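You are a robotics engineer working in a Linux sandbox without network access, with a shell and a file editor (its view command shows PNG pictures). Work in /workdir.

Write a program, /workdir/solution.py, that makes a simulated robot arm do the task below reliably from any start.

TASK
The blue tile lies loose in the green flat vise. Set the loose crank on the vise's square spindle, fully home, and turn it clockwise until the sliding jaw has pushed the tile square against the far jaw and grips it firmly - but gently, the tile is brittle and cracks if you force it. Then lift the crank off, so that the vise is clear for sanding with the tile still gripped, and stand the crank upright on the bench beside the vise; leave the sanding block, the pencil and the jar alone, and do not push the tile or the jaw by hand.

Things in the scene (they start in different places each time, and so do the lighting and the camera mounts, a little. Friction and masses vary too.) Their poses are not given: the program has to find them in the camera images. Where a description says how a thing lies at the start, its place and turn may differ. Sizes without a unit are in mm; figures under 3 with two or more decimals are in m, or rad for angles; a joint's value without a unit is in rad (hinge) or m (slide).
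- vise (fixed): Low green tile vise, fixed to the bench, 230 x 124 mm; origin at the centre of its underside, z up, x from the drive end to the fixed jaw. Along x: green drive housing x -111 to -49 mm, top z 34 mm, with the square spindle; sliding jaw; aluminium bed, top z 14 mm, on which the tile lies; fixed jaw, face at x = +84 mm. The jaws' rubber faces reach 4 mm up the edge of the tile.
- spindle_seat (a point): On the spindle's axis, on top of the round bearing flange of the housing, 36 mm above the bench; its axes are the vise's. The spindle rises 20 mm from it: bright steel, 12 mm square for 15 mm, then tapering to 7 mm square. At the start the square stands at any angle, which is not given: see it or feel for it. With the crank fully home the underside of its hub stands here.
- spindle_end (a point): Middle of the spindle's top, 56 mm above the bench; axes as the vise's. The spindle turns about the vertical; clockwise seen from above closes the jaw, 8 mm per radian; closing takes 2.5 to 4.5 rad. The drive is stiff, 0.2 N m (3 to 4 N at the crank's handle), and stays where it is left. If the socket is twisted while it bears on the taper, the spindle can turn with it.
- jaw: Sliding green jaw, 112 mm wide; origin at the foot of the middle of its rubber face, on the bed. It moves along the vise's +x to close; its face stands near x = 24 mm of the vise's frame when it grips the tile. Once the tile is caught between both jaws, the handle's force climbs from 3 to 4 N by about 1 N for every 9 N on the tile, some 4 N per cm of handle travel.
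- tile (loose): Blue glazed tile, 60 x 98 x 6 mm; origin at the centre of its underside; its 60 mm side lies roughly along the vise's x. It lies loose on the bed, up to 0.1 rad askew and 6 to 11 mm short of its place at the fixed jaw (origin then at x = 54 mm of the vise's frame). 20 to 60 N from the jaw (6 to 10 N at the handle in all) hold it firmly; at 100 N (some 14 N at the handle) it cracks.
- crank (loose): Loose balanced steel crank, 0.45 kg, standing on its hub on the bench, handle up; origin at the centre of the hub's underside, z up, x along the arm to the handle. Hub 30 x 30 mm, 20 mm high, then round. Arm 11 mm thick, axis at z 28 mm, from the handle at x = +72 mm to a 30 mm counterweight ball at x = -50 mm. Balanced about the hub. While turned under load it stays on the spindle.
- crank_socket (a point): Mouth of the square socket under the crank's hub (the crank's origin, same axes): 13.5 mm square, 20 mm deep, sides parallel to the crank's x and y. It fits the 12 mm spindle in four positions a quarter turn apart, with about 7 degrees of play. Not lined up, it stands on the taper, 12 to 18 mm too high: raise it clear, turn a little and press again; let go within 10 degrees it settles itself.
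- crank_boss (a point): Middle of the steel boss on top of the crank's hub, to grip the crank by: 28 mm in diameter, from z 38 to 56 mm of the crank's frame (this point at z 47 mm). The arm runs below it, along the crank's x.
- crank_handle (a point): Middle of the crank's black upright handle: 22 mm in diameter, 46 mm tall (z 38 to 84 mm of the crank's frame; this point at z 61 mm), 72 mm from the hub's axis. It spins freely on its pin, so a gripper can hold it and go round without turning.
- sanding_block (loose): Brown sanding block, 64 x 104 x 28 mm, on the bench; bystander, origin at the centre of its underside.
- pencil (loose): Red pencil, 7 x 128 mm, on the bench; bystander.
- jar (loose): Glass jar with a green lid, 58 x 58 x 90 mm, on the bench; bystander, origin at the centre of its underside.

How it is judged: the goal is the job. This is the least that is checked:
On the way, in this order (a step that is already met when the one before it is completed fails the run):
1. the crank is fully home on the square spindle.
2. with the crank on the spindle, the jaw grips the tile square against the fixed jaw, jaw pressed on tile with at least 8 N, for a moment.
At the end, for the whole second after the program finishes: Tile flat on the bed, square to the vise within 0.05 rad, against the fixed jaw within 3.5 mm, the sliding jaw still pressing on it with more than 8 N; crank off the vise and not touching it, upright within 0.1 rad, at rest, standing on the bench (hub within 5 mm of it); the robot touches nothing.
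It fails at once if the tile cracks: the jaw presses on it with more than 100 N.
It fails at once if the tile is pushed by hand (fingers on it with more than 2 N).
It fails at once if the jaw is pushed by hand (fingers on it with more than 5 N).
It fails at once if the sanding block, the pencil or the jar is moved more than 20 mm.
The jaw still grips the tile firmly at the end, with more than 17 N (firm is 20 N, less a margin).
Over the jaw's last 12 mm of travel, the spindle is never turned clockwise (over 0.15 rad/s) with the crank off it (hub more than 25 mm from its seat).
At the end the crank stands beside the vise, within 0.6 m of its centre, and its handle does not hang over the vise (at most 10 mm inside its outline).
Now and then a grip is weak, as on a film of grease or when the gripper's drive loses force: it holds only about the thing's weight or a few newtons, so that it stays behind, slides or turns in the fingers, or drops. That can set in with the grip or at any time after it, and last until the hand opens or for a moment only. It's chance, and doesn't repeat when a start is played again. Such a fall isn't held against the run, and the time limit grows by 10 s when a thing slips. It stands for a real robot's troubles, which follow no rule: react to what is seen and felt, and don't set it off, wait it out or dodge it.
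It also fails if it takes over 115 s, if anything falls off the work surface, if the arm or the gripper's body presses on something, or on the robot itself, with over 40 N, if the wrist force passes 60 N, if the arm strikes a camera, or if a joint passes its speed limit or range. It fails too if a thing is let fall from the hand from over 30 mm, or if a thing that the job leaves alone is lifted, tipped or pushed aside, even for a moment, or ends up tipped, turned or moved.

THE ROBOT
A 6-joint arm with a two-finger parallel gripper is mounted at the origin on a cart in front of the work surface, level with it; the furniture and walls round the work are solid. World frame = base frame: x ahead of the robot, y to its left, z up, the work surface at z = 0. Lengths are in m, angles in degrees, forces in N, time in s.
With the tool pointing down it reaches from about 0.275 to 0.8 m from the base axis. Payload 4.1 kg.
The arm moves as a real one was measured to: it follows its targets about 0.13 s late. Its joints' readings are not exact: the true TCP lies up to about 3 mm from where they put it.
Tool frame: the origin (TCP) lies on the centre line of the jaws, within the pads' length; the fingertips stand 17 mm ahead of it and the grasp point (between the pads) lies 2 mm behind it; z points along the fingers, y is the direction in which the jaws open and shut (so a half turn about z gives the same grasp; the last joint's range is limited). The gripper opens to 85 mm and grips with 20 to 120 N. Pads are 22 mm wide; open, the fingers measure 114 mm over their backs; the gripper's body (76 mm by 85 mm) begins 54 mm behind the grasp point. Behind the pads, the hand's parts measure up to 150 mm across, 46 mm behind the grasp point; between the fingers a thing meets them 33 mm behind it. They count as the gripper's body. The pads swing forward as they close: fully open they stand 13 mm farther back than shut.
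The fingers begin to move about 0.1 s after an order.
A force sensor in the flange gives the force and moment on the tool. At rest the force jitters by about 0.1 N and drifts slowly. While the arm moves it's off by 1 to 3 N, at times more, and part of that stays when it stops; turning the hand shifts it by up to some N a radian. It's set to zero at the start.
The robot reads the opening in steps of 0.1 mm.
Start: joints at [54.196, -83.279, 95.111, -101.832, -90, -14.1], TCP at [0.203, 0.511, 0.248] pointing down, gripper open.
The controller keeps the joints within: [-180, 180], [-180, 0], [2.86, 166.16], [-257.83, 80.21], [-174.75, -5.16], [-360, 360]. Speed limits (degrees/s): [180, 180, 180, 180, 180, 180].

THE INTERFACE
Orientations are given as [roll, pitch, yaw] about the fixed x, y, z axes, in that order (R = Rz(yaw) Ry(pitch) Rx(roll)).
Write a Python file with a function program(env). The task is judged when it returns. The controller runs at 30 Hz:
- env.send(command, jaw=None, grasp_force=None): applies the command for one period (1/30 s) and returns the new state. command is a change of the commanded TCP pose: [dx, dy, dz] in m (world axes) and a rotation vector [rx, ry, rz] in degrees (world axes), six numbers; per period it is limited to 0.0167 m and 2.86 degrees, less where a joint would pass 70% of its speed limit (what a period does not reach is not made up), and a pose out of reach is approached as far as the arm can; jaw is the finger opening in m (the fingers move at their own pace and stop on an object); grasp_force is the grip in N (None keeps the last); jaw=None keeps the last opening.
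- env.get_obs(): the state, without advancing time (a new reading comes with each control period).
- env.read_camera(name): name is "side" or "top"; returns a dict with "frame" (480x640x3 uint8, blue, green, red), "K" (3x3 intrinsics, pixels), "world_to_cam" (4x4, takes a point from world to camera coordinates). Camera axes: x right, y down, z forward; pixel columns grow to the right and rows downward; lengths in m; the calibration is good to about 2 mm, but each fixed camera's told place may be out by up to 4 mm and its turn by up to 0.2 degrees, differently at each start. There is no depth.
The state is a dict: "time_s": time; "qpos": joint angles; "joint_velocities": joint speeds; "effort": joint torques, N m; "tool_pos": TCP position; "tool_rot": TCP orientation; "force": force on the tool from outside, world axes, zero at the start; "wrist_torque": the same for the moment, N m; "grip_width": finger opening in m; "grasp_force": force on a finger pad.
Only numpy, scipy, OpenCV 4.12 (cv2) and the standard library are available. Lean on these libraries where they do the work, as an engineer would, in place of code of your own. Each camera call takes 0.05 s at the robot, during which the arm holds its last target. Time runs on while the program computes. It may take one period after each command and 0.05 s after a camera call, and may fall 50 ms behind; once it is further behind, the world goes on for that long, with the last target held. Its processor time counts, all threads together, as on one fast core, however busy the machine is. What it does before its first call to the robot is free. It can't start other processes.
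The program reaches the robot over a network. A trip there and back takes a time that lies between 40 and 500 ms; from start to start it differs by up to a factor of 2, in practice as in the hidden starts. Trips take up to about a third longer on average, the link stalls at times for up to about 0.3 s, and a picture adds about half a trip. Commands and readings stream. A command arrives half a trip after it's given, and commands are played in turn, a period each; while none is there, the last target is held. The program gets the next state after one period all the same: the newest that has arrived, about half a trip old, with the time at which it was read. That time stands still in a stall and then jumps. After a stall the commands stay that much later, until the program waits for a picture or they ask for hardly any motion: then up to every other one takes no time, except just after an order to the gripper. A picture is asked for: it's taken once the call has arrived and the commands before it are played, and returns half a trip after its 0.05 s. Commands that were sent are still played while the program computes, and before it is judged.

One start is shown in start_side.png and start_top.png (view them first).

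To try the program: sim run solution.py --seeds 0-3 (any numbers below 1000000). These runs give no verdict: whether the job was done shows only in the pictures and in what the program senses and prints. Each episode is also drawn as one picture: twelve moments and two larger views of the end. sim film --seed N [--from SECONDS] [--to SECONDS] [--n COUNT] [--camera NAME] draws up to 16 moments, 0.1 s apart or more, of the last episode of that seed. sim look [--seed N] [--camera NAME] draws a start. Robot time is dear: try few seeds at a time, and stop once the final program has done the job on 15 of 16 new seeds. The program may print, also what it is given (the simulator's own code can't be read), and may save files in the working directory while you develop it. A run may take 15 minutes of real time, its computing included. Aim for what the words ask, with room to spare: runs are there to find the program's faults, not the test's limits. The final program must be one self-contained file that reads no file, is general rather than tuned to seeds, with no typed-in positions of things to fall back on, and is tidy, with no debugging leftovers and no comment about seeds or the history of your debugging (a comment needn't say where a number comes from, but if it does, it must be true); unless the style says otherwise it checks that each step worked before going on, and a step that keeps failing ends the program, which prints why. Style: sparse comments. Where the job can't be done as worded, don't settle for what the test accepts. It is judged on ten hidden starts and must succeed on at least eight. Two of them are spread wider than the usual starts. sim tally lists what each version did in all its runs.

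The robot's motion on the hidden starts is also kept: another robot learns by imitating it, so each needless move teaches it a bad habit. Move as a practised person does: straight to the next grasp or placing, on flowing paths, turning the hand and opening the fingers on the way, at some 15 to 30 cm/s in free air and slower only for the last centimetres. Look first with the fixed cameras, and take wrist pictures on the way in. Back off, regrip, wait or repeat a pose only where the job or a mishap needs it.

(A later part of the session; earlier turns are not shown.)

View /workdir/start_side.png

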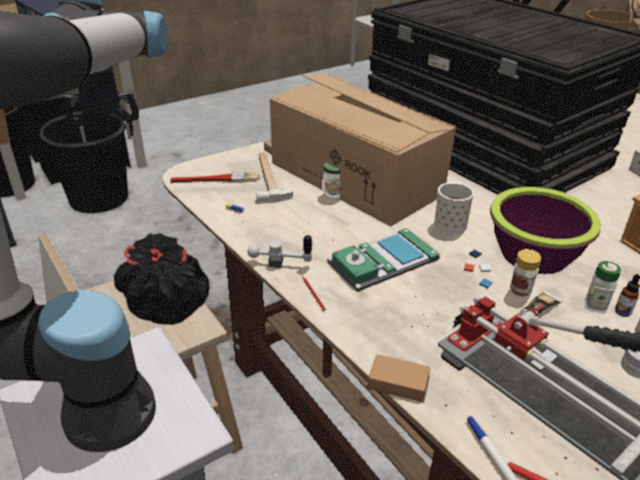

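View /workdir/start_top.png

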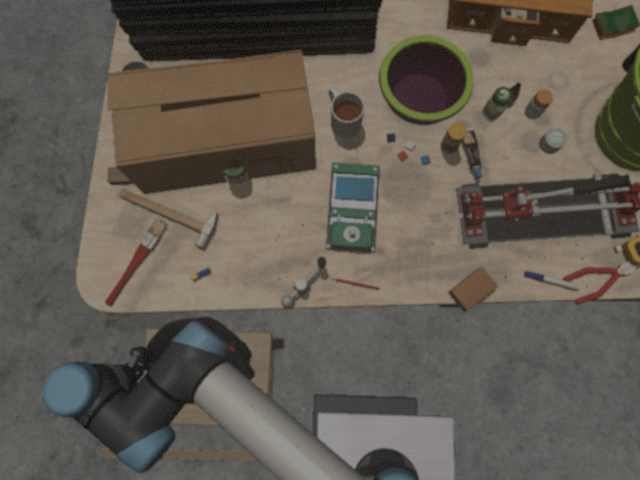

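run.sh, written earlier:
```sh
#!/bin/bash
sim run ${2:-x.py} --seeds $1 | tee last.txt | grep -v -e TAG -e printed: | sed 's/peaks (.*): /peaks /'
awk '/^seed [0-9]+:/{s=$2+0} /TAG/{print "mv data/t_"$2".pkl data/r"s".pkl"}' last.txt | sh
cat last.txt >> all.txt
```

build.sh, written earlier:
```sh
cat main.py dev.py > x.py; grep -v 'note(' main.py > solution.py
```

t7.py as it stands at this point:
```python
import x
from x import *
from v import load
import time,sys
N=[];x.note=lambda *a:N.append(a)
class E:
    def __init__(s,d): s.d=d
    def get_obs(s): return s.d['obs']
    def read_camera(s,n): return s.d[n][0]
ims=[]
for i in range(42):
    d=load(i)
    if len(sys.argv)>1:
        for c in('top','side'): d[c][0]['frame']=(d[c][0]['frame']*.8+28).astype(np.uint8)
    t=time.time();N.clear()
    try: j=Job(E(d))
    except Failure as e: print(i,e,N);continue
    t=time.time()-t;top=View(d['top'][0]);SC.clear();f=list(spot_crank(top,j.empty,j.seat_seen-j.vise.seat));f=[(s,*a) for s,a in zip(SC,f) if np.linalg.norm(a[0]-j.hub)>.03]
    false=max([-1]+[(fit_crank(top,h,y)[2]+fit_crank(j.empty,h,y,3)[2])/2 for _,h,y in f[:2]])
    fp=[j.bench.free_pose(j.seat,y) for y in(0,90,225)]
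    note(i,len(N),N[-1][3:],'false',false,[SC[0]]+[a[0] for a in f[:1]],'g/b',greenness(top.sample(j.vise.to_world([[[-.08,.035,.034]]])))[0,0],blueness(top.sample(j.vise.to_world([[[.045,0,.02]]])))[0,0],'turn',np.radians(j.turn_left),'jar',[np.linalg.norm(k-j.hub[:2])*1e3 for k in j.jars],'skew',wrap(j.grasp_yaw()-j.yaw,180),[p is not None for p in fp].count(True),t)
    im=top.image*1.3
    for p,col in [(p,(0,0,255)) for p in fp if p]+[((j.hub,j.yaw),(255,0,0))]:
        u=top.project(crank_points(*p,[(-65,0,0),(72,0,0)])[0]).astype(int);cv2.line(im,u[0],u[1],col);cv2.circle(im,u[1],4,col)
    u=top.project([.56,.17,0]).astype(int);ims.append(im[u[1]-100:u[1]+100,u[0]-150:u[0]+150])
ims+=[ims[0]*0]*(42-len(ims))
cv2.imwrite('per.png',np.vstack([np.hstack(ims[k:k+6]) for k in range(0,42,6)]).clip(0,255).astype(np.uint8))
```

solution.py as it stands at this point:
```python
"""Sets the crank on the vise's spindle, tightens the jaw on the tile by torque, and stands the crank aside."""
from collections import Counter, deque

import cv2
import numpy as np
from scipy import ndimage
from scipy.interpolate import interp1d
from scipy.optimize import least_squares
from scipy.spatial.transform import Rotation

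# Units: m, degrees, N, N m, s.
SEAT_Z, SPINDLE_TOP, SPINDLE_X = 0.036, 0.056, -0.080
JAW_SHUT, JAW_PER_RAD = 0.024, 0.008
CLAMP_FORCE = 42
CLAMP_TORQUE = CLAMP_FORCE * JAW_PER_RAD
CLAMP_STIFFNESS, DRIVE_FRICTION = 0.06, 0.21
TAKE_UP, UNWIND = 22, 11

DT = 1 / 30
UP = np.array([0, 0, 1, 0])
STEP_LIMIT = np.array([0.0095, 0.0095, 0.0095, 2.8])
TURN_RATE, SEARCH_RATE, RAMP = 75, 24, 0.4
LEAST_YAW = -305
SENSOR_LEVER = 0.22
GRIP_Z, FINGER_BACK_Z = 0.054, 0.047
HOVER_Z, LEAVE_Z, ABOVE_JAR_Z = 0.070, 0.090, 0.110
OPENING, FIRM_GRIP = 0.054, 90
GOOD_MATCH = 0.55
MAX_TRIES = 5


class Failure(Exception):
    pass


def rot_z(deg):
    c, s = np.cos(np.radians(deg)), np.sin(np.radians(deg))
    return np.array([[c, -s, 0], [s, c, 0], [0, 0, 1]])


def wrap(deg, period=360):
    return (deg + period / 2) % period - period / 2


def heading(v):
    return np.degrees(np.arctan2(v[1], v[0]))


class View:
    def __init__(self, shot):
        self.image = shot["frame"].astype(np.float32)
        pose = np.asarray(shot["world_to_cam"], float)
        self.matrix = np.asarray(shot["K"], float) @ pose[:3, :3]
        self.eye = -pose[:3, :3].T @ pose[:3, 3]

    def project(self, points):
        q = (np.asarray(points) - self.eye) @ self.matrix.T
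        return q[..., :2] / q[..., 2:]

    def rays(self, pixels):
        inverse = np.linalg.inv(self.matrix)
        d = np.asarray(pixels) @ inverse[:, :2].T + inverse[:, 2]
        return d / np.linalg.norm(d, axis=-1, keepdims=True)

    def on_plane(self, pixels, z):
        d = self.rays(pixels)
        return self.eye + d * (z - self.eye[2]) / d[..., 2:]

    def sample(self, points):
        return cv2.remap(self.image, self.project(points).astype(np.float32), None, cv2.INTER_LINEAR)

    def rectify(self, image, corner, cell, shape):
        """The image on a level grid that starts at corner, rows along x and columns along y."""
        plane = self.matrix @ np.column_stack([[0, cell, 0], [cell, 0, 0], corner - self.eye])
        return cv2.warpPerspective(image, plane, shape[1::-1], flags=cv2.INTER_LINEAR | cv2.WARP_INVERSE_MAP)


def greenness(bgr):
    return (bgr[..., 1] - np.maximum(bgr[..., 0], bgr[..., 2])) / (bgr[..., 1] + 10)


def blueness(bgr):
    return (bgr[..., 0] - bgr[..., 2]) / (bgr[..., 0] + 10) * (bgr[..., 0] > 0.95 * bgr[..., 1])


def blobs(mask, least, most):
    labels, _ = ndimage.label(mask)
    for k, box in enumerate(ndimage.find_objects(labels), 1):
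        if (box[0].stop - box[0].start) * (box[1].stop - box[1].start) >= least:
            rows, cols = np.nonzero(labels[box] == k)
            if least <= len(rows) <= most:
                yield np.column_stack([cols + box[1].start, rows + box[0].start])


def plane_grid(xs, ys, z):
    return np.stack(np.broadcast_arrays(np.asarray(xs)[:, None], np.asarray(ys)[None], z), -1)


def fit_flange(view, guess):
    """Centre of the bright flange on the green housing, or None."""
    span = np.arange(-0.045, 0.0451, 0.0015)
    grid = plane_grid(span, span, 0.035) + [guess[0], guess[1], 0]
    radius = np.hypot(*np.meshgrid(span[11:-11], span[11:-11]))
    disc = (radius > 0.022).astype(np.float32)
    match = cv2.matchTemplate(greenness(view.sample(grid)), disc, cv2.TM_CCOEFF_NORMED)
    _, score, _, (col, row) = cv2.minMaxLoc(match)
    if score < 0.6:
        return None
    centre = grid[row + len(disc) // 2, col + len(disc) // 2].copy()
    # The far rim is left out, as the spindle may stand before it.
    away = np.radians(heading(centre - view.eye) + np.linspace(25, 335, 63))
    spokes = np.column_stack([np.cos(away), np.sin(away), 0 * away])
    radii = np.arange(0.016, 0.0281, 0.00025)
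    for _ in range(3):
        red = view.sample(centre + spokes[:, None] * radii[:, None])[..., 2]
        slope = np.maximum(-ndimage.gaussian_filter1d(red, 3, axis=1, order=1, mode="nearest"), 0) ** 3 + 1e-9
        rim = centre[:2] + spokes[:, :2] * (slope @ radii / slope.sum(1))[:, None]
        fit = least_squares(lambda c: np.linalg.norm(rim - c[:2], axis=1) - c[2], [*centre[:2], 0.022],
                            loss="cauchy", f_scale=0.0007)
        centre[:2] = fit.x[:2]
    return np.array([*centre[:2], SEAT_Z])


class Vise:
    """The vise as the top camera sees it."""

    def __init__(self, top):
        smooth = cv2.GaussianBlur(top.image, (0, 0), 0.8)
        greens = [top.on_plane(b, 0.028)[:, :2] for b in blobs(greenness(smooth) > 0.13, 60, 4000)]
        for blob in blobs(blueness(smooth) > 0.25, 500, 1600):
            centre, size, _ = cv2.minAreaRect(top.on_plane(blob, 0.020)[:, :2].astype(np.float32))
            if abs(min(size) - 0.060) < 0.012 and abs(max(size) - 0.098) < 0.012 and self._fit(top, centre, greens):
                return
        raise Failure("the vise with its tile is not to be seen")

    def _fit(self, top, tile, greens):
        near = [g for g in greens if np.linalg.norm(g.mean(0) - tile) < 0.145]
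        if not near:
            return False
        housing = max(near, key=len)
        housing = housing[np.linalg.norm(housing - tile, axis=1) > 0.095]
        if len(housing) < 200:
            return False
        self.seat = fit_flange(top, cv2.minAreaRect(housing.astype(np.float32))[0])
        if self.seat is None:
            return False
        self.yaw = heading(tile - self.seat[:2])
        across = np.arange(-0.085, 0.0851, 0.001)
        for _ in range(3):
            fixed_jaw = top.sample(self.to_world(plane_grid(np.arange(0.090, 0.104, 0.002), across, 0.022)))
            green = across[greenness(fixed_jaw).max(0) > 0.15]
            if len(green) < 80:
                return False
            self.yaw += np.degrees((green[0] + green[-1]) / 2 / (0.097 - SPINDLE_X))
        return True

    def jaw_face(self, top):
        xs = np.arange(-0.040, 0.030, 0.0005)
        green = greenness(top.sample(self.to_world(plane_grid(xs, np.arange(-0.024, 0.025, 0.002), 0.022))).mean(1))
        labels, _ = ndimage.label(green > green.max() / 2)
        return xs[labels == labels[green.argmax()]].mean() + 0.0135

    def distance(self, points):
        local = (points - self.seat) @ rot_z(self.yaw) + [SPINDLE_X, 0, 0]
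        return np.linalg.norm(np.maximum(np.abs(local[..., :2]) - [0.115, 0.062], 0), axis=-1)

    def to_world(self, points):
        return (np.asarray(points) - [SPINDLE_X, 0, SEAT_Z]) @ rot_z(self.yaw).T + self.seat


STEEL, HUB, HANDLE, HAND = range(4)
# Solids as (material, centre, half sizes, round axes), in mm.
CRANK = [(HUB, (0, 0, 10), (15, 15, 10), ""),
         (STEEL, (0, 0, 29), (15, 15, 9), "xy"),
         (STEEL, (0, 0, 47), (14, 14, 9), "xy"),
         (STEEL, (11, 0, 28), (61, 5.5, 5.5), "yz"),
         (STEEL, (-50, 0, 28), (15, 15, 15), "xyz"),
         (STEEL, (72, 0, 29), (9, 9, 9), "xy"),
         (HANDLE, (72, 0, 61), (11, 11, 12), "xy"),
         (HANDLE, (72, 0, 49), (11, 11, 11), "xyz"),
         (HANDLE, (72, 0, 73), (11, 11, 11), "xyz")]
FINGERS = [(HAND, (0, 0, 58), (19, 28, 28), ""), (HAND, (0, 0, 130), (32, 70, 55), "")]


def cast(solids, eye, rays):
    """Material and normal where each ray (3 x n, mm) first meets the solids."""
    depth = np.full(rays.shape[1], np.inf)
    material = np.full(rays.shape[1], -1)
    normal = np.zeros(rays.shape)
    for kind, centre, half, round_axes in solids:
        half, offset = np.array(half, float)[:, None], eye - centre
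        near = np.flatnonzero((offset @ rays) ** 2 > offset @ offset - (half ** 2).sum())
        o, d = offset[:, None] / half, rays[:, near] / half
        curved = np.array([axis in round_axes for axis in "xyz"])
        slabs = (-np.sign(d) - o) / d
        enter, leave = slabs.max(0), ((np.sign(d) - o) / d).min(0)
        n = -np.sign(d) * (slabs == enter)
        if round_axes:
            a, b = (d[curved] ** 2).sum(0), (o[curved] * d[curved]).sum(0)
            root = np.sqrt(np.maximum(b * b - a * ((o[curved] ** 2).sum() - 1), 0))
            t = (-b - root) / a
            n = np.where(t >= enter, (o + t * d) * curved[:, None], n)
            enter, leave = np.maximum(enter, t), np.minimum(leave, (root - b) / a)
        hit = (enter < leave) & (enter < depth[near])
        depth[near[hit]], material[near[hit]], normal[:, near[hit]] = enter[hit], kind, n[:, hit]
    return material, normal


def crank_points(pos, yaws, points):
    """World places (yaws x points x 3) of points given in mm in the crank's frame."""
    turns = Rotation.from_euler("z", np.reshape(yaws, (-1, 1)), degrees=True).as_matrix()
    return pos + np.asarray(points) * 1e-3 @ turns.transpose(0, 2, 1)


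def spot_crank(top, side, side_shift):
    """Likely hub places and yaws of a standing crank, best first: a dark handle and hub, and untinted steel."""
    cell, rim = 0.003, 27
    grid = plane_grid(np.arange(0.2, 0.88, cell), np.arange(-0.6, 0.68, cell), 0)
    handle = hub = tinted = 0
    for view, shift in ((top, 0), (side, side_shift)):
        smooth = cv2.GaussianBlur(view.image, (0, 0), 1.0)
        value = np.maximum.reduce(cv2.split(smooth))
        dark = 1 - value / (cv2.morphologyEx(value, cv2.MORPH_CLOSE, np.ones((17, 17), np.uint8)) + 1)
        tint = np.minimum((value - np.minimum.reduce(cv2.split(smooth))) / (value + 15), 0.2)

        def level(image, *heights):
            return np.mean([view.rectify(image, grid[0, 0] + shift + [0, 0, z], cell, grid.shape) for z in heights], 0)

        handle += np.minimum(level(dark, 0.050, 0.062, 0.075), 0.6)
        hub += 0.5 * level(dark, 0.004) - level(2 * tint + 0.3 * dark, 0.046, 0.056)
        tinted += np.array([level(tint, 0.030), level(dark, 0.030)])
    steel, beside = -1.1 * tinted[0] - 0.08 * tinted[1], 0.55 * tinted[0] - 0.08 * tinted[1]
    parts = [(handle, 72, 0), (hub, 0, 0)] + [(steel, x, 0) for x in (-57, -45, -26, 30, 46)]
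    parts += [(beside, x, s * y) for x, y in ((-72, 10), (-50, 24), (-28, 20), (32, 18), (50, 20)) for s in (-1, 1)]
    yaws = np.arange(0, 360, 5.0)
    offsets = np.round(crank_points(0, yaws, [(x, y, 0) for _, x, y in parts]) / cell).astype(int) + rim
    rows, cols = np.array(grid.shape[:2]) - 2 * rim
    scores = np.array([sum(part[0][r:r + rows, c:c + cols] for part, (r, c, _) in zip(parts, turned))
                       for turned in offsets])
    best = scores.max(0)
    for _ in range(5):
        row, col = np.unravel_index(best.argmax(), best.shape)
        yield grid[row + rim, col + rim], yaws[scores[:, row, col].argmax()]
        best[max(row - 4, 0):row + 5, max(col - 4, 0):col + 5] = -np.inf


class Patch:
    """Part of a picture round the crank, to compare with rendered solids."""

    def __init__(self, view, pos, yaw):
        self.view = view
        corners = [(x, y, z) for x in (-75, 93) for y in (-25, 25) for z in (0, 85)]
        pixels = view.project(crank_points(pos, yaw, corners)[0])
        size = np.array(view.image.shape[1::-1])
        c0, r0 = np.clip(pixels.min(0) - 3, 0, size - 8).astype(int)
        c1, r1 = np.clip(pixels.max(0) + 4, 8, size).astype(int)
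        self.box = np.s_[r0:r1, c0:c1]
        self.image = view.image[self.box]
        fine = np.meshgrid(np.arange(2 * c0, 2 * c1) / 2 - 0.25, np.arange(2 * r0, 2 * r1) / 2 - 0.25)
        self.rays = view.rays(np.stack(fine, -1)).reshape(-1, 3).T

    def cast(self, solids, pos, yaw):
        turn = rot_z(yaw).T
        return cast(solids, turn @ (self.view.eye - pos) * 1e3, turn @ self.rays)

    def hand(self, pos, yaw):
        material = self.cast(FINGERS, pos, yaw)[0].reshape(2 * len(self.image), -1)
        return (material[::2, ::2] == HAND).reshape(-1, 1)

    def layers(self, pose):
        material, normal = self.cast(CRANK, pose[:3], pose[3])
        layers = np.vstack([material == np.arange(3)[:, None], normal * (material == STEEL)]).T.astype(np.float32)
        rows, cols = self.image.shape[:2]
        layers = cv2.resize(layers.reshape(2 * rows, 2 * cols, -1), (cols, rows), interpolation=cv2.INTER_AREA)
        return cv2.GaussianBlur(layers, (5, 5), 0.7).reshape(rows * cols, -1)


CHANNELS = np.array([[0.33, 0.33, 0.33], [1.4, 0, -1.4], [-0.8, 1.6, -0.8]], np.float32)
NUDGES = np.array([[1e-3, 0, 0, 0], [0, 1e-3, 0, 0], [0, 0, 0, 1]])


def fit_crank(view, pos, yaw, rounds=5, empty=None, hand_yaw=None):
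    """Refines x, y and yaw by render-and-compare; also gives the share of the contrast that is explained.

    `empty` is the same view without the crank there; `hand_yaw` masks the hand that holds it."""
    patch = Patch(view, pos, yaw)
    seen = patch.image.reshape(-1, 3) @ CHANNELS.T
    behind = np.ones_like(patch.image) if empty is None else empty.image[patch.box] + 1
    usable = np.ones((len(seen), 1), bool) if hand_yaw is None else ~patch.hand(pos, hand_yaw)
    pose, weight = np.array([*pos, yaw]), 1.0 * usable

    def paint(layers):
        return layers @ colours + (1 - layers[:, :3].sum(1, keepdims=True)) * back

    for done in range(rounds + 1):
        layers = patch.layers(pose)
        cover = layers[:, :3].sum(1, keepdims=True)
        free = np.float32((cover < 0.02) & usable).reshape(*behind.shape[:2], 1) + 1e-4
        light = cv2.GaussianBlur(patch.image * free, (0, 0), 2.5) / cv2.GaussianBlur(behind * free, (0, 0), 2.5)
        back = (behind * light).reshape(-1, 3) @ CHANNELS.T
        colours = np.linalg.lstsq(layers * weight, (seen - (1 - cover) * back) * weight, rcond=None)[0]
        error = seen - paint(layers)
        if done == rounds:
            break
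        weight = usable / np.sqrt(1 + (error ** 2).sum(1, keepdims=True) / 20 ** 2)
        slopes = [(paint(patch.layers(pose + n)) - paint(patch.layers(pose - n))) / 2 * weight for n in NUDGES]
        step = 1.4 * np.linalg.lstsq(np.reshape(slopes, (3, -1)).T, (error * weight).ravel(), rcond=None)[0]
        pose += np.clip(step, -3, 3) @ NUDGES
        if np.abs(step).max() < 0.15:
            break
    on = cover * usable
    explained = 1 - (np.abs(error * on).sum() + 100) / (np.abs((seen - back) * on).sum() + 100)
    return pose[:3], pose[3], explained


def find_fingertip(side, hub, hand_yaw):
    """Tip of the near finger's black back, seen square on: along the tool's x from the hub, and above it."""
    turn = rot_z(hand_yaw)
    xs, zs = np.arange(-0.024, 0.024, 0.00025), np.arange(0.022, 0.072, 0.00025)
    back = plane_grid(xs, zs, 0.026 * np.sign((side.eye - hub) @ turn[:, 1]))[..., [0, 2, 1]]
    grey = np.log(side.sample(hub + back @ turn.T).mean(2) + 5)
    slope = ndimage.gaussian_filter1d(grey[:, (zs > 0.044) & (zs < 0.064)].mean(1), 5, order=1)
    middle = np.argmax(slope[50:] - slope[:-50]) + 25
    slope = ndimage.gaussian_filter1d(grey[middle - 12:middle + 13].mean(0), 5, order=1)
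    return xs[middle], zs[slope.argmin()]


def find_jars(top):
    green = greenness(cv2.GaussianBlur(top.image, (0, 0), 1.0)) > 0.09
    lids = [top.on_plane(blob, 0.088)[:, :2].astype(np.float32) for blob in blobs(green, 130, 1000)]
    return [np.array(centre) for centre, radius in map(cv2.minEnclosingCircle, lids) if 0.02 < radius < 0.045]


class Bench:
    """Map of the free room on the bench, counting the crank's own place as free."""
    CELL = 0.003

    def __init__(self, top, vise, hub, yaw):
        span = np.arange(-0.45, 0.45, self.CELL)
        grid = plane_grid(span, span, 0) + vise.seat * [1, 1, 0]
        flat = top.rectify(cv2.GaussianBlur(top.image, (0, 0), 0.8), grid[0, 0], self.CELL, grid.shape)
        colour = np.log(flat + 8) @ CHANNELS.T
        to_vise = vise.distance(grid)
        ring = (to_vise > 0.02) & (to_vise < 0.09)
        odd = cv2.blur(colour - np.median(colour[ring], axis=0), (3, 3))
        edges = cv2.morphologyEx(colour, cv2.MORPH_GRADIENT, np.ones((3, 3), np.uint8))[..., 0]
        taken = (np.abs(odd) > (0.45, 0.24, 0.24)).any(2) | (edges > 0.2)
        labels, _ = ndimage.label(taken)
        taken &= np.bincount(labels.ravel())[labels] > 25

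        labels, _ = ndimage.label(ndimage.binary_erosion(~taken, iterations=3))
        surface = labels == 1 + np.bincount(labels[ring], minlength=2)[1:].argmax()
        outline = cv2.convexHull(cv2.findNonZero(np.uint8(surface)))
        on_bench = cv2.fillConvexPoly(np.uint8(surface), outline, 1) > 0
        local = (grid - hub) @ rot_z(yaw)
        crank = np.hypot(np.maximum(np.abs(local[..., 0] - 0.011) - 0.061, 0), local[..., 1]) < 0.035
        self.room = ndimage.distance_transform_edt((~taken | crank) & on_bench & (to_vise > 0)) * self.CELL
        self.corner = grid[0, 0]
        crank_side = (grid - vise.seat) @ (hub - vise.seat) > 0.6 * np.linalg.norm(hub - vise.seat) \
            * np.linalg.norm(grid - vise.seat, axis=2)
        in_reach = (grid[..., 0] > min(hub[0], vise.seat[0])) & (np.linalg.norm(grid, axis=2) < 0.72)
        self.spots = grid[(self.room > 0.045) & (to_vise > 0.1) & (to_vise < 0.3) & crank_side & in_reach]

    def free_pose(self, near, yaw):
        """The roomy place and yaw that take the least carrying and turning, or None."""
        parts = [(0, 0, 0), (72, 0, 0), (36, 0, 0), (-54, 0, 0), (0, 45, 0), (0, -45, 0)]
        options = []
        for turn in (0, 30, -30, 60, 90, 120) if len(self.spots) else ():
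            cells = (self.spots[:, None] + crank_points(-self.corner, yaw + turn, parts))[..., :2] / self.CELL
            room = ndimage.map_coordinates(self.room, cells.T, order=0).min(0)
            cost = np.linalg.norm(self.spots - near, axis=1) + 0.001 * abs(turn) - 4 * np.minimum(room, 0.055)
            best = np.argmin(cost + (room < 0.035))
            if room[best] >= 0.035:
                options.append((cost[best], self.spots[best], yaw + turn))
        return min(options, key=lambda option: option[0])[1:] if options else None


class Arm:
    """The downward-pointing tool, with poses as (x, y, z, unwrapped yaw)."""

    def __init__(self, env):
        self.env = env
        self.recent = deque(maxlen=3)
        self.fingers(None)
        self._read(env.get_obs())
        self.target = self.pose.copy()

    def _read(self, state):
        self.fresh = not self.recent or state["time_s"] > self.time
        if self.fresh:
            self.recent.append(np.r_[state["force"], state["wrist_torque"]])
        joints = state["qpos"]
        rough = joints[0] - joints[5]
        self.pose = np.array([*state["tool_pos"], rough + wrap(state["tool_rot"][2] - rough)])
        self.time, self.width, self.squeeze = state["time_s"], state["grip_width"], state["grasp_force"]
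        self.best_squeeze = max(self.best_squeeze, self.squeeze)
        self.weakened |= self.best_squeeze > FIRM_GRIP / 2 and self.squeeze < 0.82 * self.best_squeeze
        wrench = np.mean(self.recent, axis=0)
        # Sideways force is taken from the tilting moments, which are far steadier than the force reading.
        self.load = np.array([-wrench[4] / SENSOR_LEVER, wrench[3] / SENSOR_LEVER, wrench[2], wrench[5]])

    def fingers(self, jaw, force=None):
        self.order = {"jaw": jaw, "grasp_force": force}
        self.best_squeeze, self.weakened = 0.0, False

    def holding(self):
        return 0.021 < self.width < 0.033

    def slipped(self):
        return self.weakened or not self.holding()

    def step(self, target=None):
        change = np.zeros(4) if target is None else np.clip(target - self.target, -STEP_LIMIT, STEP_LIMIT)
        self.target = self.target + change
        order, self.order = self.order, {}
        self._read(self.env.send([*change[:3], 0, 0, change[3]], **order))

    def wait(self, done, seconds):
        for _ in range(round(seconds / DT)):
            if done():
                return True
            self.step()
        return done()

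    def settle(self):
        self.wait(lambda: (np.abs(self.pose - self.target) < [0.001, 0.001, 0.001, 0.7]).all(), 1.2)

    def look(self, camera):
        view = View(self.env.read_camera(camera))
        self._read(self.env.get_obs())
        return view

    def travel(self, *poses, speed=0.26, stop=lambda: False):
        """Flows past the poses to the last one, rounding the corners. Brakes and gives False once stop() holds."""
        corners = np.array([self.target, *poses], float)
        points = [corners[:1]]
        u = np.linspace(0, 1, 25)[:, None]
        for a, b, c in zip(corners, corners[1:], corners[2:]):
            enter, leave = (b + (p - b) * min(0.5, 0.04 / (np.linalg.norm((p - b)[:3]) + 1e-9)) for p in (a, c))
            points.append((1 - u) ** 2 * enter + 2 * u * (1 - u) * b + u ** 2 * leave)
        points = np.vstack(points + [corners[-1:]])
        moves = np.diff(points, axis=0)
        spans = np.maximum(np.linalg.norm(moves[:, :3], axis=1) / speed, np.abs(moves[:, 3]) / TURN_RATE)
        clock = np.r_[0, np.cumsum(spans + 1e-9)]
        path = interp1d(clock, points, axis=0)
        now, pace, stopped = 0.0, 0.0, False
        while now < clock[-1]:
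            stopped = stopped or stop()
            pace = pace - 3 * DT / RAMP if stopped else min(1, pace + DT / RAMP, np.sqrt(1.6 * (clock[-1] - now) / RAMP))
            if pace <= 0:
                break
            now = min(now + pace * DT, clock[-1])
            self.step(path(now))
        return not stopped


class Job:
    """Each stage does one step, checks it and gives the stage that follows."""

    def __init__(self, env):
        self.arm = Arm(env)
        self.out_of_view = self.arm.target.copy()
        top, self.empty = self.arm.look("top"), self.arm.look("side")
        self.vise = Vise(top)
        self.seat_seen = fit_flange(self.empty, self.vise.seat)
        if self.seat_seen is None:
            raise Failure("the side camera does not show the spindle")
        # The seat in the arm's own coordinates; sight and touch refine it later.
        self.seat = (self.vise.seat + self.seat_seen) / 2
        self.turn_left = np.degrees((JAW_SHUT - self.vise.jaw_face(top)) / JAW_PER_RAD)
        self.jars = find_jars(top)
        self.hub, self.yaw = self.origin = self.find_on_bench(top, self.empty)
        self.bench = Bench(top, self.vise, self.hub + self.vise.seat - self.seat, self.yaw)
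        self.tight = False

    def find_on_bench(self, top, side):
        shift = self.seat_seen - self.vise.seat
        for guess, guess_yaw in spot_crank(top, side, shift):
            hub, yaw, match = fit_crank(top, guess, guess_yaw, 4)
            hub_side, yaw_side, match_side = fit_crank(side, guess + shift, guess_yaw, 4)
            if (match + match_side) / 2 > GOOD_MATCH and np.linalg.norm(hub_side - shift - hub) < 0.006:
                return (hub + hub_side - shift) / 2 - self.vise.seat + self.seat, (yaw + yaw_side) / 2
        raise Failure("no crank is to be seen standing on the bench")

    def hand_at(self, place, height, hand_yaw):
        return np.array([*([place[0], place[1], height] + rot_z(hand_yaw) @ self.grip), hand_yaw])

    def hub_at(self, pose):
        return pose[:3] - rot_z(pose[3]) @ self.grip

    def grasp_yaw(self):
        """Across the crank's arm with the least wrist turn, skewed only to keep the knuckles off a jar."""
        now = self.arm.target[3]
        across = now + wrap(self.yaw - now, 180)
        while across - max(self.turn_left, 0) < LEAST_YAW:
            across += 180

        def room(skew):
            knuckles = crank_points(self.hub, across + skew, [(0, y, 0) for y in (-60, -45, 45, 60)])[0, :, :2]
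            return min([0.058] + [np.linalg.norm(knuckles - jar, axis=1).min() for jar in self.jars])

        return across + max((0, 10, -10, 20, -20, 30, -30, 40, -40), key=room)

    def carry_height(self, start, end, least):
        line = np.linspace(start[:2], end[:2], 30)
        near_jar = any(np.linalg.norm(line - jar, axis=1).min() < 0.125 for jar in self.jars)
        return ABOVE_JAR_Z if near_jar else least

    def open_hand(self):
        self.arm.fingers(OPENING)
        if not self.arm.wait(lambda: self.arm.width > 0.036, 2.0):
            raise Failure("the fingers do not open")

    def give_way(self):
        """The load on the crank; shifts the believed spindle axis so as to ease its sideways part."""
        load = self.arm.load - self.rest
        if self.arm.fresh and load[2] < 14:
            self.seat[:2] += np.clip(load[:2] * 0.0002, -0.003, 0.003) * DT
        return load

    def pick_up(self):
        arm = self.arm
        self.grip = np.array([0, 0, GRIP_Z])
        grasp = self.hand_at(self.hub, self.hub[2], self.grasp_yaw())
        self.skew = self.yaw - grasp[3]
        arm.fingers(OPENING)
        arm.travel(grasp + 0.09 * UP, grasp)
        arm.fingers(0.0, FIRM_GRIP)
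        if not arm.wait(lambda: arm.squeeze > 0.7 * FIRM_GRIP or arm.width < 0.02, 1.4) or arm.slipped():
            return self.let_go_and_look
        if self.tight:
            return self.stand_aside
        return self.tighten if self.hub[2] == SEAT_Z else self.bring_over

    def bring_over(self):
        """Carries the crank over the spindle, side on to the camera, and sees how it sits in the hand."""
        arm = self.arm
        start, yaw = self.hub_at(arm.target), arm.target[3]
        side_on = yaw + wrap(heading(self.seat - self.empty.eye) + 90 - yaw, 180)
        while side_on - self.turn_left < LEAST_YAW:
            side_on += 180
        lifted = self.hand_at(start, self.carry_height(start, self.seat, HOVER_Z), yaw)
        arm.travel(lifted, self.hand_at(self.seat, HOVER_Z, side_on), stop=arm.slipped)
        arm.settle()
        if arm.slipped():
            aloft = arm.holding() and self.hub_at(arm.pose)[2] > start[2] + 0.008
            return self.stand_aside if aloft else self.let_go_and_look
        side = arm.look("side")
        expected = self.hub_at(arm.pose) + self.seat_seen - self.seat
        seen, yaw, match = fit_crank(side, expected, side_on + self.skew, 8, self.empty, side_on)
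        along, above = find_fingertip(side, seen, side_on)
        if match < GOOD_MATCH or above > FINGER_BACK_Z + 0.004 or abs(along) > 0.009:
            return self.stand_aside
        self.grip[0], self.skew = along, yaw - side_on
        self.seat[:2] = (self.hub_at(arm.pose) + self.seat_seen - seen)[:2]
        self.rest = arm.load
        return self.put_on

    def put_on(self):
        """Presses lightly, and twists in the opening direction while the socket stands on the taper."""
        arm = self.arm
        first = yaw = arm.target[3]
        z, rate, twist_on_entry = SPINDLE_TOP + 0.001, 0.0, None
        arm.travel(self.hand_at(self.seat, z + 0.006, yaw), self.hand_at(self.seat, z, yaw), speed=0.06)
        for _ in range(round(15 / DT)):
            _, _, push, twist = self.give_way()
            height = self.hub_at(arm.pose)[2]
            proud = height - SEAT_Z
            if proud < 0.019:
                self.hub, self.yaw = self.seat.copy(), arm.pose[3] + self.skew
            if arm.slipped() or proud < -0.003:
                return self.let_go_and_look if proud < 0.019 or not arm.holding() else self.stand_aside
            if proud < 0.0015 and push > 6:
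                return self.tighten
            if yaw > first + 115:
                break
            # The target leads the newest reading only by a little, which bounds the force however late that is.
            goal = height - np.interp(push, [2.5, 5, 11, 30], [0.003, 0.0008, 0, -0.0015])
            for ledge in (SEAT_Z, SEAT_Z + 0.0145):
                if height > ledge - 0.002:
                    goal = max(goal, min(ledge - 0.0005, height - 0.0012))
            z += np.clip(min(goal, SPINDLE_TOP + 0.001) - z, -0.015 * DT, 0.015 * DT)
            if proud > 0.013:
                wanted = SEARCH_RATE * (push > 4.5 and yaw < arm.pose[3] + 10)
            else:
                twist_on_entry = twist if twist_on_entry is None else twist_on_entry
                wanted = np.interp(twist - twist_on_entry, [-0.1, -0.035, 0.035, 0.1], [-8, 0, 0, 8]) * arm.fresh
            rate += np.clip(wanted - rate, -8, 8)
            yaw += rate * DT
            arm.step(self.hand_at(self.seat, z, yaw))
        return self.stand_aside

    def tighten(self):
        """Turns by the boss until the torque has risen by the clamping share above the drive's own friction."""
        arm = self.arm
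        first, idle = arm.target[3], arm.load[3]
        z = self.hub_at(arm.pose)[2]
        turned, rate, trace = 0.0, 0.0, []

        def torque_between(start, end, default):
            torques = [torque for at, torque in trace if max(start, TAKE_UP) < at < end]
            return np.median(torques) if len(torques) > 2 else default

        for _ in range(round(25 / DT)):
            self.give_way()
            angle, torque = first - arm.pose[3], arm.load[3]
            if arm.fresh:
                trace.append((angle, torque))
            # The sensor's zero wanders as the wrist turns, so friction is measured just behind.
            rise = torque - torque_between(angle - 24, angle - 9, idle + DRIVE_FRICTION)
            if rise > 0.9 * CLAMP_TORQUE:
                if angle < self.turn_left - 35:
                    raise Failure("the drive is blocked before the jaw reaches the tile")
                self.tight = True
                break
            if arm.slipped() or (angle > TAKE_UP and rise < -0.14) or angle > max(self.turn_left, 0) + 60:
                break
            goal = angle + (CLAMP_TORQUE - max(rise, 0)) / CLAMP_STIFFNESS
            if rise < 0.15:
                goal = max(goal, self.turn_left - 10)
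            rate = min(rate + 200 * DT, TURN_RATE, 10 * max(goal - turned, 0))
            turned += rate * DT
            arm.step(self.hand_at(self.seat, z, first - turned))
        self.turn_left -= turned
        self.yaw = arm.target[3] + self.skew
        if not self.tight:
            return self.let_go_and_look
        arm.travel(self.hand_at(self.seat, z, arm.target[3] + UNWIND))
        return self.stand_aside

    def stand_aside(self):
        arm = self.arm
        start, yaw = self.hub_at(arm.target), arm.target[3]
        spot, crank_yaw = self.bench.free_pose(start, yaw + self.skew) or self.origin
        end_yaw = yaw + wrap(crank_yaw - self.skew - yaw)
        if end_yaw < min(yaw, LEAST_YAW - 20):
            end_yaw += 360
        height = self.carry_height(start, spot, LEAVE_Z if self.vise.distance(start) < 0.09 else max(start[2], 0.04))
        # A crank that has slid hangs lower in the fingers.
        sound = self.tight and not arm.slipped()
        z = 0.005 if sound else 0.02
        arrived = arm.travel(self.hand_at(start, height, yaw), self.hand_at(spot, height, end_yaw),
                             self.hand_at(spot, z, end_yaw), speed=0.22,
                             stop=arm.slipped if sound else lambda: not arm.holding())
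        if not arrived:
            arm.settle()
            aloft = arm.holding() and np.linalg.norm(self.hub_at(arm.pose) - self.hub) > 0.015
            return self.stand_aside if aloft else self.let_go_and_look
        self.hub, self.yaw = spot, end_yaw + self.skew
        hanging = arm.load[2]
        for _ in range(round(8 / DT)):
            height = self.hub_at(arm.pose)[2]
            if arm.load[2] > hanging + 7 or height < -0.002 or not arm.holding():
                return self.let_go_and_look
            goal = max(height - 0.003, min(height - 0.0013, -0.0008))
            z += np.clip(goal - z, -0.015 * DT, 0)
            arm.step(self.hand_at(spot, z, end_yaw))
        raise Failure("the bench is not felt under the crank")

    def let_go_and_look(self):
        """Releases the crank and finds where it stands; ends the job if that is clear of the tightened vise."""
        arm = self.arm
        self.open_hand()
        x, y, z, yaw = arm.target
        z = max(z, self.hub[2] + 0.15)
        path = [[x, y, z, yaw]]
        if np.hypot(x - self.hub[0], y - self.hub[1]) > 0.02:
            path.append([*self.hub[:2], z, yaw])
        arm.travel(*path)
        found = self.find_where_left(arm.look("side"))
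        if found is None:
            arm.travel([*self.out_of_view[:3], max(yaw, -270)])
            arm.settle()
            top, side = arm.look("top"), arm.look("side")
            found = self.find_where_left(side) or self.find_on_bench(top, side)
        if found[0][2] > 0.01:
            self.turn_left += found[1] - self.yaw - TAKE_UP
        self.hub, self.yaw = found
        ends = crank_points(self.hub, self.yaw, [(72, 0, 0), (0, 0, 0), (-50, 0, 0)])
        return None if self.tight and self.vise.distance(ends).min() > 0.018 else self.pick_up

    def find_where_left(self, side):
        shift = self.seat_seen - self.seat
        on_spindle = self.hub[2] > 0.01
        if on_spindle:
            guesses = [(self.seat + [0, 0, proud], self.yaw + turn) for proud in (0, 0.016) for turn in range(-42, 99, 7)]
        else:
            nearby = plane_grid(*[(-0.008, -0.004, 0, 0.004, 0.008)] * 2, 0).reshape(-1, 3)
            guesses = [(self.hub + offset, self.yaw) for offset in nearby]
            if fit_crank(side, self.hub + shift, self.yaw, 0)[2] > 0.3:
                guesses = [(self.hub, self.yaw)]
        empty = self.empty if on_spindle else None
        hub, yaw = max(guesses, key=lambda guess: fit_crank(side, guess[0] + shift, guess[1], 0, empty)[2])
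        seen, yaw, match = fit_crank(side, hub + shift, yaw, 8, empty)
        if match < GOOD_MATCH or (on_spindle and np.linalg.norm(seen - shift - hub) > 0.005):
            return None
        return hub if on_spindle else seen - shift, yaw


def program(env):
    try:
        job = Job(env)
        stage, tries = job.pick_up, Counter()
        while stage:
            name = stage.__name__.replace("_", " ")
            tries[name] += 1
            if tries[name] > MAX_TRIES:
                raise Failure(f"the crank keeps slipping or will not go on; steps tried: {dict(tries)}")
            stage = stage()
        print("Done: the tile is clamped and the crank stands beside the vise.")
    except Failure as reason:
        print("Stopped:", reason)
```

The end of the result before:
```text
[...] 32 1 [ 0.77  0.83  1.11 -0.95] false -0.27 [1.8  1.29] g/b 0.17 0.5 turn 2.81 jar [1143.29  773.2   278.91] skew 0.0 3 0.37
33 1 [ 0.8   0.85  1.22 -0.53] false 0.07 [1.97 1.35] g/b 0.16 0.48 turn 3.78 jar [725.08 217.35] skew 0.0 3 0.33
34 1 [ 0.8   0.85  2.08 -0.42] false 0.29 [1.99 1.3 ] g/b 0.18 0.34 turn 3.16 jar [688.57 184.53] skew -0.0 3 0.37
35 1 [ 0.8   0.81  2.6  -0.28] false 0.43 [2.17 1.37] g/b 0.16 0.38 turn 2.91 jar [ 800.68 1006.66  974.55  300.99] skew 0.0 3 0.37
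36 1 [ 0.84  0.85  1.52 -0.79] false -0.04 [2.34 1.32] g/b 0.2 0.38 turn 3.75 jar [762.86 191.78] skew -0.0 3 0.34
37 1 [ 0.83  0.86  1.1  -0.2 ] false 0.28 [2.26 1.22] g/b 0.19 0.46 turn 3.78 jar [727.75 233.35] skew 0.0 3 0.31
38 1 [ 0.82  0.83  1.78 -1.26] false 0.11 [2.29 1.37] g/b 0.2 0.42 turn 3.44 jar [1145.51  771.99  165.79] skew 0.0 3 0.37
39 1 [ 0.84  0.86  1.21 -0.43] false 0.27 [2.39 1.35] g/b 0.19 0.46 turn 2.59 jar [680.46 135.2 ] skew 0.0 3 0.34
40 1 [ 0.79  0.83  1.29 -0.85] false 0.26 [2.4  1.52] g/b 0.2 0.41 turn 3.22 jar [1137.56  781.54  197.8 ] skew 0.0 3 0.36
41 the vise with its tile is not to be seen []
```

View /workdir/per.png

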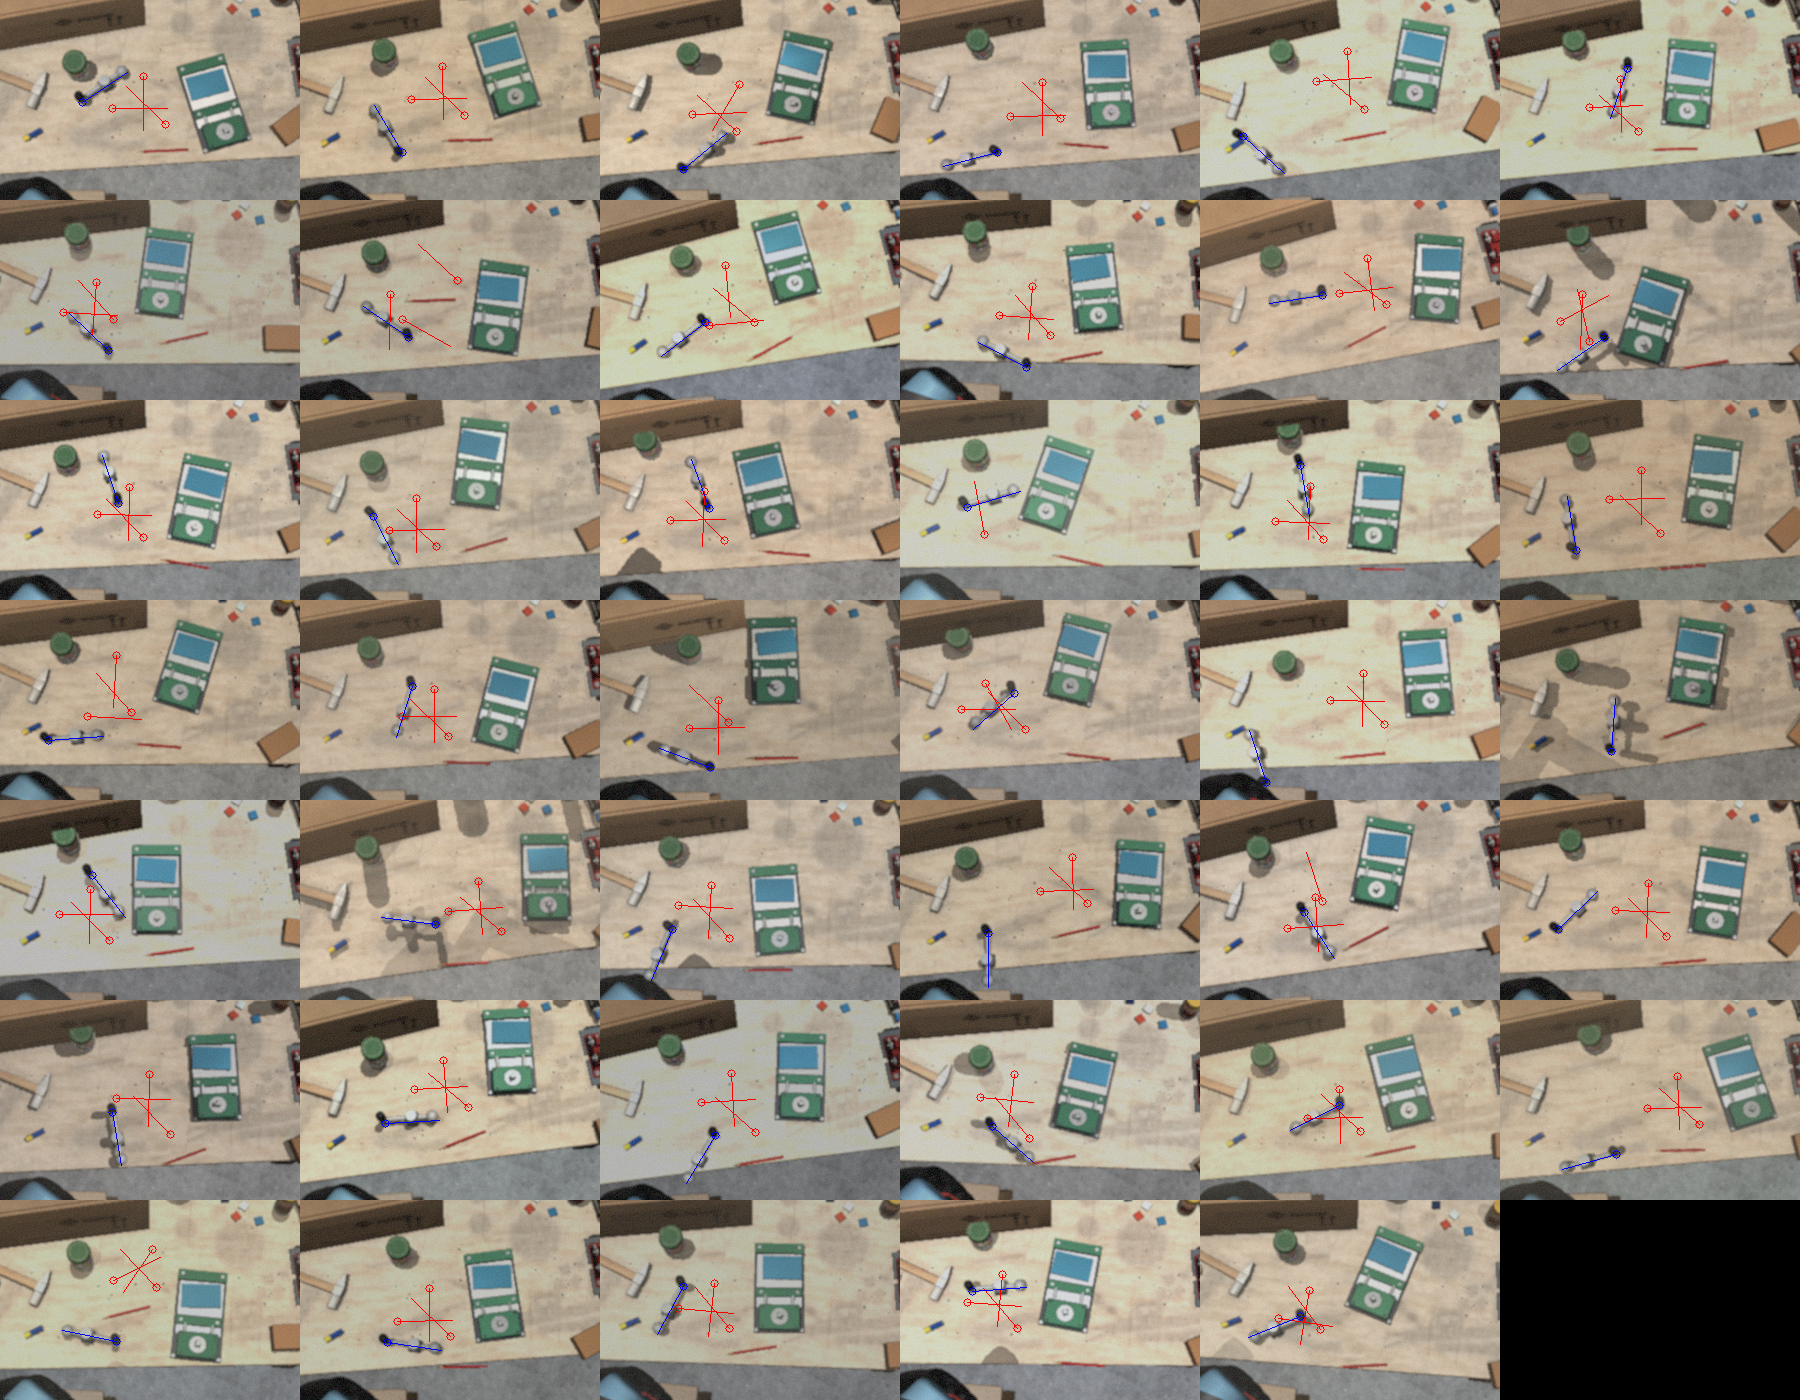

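```bash
cd /workdir; python3 - <<'E'
s=open('main.py').read()
a=s.index('        greens = [top');b=s.index('        self.seat = fit_flange(top')
s=s[:a]+'''        green, blue = greenness(smooth), blueness(smooth)
        for level in (0.25, 0.17, 0.11):
            for blob in blobs(blue > level, 500, 1600):
                centre, size, _ = cv2.minAreaRect(top.on_plane(blob, 0.020)[:, :2].astype(np.float32))
                if np.allclose(sorted(size), (0.060, 0.098), atol=0.012) and self._fit(top, np.array(centre), green):
                    return
        raise Failure("the vise with its tile is not to be seen")

    def _fit(self, top, tile, green):
        span = np.arange(-0.19, 0.19, 0.002)
        grid = plane_grid(span + tile[0], span + tile[1], 0.034)
        green = top.rectify(green, grid[0, 0], 0.002, grid.shape)
        self.green_level = (np.percentile(green, 96.5) + max(np.median(green), 0)) / 2
        beyond_jaws = np.linalg.norm(grid[..., :2] - tile, axis=2) > 0.095
        housing = max(blobs((green > self.green_level) & beyond_jaws, 400, 2500), key=len, default=None)
        if housing is None:
            return False
        housing = grid[housing[:, 1], housing[:, 0], :2]
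'''+s[b:]
s=s.replace('''            green = across[greenness(fixed_jaw).max(0) > 0.15]
            if len(green) < 80:
                return False
            self.yaw += np.degrees((green[0] + green[-1]) / 2 / (0.097 - SPINDLE_X))''','''            ys = across[greenness(fixed_jaw.mean(0)) > 0.8 * self.green_level]
            if len(ys) < 60:
                return False
            self.yaw += np.degrees(ys.mean() / (0.092 - SPINDLE_X))''').replace('np.arange(0.090, 0.104, 0.002), across','np.arange(0.088, 0.097, 0.002), across')
s=s.replace('def find_jars(top):','def find_jars(top, green_level):').replace('1.0)) > 0.09','1.0)) > 0.75 * green_level').replace('find_jars(top)','find_jars(top, self.vise.green_level)')
open('main.py','w').write(s)
t=open('t7.py').read()
t=t.replace("'jar',[np.linalg.norm(k-j.hub[:2])*1e3 for k in j.jars]","'yaw',j.vise.yaw,'jar',min([9999]+[np.linalg.norm(k-j.hub[:2])*1e3 for k in j.jars])")
open('t7.py','w').write(t)
E
sh build.sh; export OMP_NUM_THREADS=1; f(){ sed 's/\[.*turn//;s/skew.*//'; }; python3 t7.py haze | f > a.txt & python3 t7.py | f > b.txt; wait; paste b.txt a.txt; ./run.sh 0,2,10,11
```

```text
0 1  3.81 yaw 16.91 jar 77.98 	0 1  3.81 yaw 16.79 jar 79.06 
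1 1  3.31 yaw 16.21 jar 172.83 	1 1  3.31 yaw 16.07 jar 172.84 
2 1  3.66 yaw -14.37 jar 227.35 	2 1  3.66 yaw -14.41 jar 227.42 
3 1  2.94 yaw 3.15 jar 284.93 	3 1  2.94 yaw 3.17 jar 284.71 
4 1  2.81 yaw -14.2 jar 243.58 	4 1  2.81 yaw -14.17 jar 244.07 
5 1  4.03 yaw -7.29 jar 158.7 	5 1  4.03 yaw -7.39 jar 158.94 
6 1  3.09 yaw -4.26 jar 230.11 	6 1  3.09 yaw -4.13 jar 229.97 
7 1  2.84 yaw -9.16 jar 148.45 	7 1  2.84 yaw -9.14 jar 149.88 
8 1  3.94 yaw 9.99 jar 189.55 	8 1  3.94 yaw 9.88 jar 189.93 
9 1  4.09 yaw 9.7 jar 296.53 	9 1  4.09 yaw 9.71 jar 296.81 
10 1  3.53 yaw -11.53 jar 98.47 	10 1  3.53 yaw -11.43 jar 99.14 
11 1  2.72 yaw -16.61 jar 279.01 	11 1  2.69 yaw -16.58 jar 279.12 
12 1  2.75 yaw -11.09 jar 108.4 	12 1  2.75 yaw -10.89 jar 108.4 
13 1  2.72 yaw -8.38 jar 179.36 	13 1  2.72 yaw -8.43 jar 179.76 
14 1  3.34 yaw 12.99 jar 148.64 	14 1  3.34 yaw 13.02 jar 148.6 
15 1  3.44 yaw -15.7 jar 106.11 	15 1  3.44 yaw -15.75 jar 106.16 
16 1  4.03 yaw -5.19 jar 144.64 	16 1  4.03 yaw -5.25 jar 145.16 
17 1  3.25 yaw -10.07 jar 176.68 	17 1  3.25 yaw -10.1 jar 176.23 
18 1  3.41 yaw -14.42 jar 222.91 	18 1  3.41 yaw -14.4 jar 222.99 
19 1  3.62 yaw -14.92 jar 167.93 	19 1  3.62 yaw -15.08 jar 168.23 
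20 1  3.06 yaw 1.18 jar 260.24 	20 1  3.03 yaw 1.32 jar 260.46 
21 1  2.66 yaw -14.04 jar 192.94 	21 1  2.62 yaw -14.17 jar 193.41 
22 1  4.0 yaw 5.6 jar 226.59 	22 1  4.0 yaw 5.64 jar 226.63 
23 1  3.0 yaw -13.74 jar 175.75 	23 1  2.97 yaw -13.72 jar 175.69 
24 1  2.94 yaw 0.36 jar 172.48 	24 1  2.94 yaw 0.27 jar 171.96 
25 1  4.03 yaw -3.9 jar 190.77 	25 1  4.03 yaw -3.94 jar 191.05 
26 1  3.22 yaw 7.45 jar 250.59 	26 1  3.22 yaw 7.33 jar 251.32 
27 1  3.69 yaw -5.4 jar 247.96 	27 1  3.69 yaw -5.49 jar 247.65 
28 1  3.34 yaw -16.0 jar 246.83 	28 1  3.34 yaw -16.05 jar 248.06 
29 1  4.12 yaw -7.68 jar 154.81 	29 1  4.12 yaw -7.66 jar 155.0 
30 1  3.5 yaw 3.7 jar 265.62 	30 1  3.5 yaw 3.76 jar 265.82 
31 1  2.66 yaw -0.54 jar 193.97 	31 1  2.66 yaw -0.61 jar 193.91 
32 1  2.81 yaw -5.88 jar 278.87 	32 1  2.81 yaw -5.82 jar 279.08 
33 1  3.78 yaw -8.3 jar 216.92 	33 1  3.78 yaw -8.34 jar 217.01 
34 1  3.16 yaw 12.71 jar 184.4 	34 1  3.16 yaw 12.45 jar 184.85 
35 1  2.91 yaw 16.58 jar 301.53 	35 1  2.91 yaw 16.5 jar 301.44 
36 1  3.78 yaw -3.14 jar 192.27 	36 1  3.75 yaw -3.31 jar 192.41 
37 1  3.78 yaw 7.22 jar 234.01 	37 1  3.78 yaw 7.31 jar 234.05 
38 1  3.44 yaw 4.65 jar 165.33 	38 1  3.44 yaw 4.68 jar 165.25 
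39 1  2.59 yaw -6.75 jar 134.95 	39 1  2.59 yaw -6.66 jar 134.95 
40 1  3.22 yaw -15.73 jar 197.45 	40 1  3.22 yaw -15.67 jar 197.31 
41 1  3.62 yaw 11.17 jar 126.39 	41 1  3.62 yaw 11.14 jar 126.4 
seed 0: ran (23.22 s, 0.81 s of it while the program computed)
  peaks {'wrist_N': 15.82, 'joint_speed': 0.42}
    bench [598.97 281.54   0.  ] 125.21 0.82 0.83 0.19 0.45
    hover 6.52 [-2.69  0.26 33.65] 0.97 0.85 tip -3.5 46.25 yaw 140.92 skew 30.0 87.84
    home 11.39 35.99 twist 27.2 seat err [-0.24 -0.34  0.  ]
    tight 16.77 angle 233.42 predicted 218.44 rise 0.3 running 0.19
    down 20.03 0.23 [0.54 0.19 0.  ] 0.0
    left 21.54 0.0 [ 1.21 -0.76  0.  ] -1.7 0.79
    {'pick up': 1, 'bring over': 1, 'put on': 1, 'tighten': 1, 'stand aside': 1, 'let go and look': 1}
    Done: the tile is clamped and the crank stands beside the vise.
seed 2: ran (20.3 s, 0.71 s of it while the program computed)
  peaks {'wrist_N': 19.26, 'joint_speed': 0.42}
    bench [433.12 280.18   0.  ] 128.87 0.74 0.81 0.43 0.61
    hover 5.38 [ 2.67  2.56 33.61] 0.88 0.82 tip -1.0 46.75 yaw 141.84 skew -0.0 96.66
    home 9.38 36.51 twist 16.0 seat err [-0.43  0.32  0.  ]
    tight 14.34 angle 223.12 predicted 209.49 rise 0.31 running 0.21
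    down 17.34 0.67 [0.53 0.24 0.  ] 0.0
    left 18.77 0.0 [0.75 0.55 0.  ] 0.27 0.81
    {'pick up': 1, 'bring over': 1, 'put on': 1, 'tighten': 1, 'stand aside': 1, 'let go and look': 1}
    Done: the tile is clamped and the crank stands beside the vise.
seed 10: ran (30.12 s, 0.89 s of it while the program computed)
  peaks {'wrist_N': 19.38, 'joint_speed': 0.44}
    bench [580.01 309.45   0.  ] 271.86 0.88 0.85 1.01 0.1
    left 6.61 0.0 [-1.18  1.35  0.  ] -4.77 0.79
    left 10.31 0.0 [ 0.62 -0.1   0.  ] 0.82 0.79
    hover 14.58 [ 2.03 -1.14 33.6 ] -0.73 0.84 tip 3.5 47.0 yaw 137.7 skew 200.0 110.62
    home 18.29 36.19 twist 0.0 seat err [-0.65 -0.29  0.  ]
    tight 23.86 angle 221.08 predicted 202.33 rise 0.31 running 0.26
    down 26.99 0.33 [0.58 0.11 0.  ] 0.0
    left 28.52 0.0 [0.89 0.07 0.  ] 0.16 0.71
    {'pick up': 3, 'bring over': 3, 'stand aside': 2, 'let go and look': 3, 'put on': 1, 'tighten': 1}
    Done: the tile is clamped and the crank stands beside the vise.
seed 11: ran (20.99 s, 0.7 s of it while the program computed)
  peaks {'wrist_N': 18.67, 'joint_speed': 0.43}
    bench [416.95 336.55   0.  ] 306.46 0.8 0.86 0.6 -0.19
    hover 5.33 [ 1.11  0.24 33.69] -0.69 0.86 tip 2.0 46.25 yaw 148.93 skew 180.0 102.31
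    home 10.72 36.32 twist 35.2 seat err [ 0.31 -0.45  0.  ]
    tight 14.72 angle 162.06 predicted 155.77 rise 0.31 running 0.25
    down 17.89 0.64 [0.53 0.34 0.  ] 0.0
    left 19.47 0.0 [0.08 0.28 0.  ] 1.23 0.84
    {'pick up': 1, 'bring over': 1, 'put on': 1, 'tighten': 1, 'stand aside': 1, 'let go and look': 1}
    Done: the tile is clamped and the crank stands beside the vise.
seed 0 drawn, picture: /workdir/pics/film_54_0.png
seed 2 drawn, picture: /workdir/pics/film_54_2.png
seed 10 drawn, picture: /workdir/pics/film_54_10.png
seed 11 drawn, picture: /workdir/pics/film_54_11.png
4 run
```

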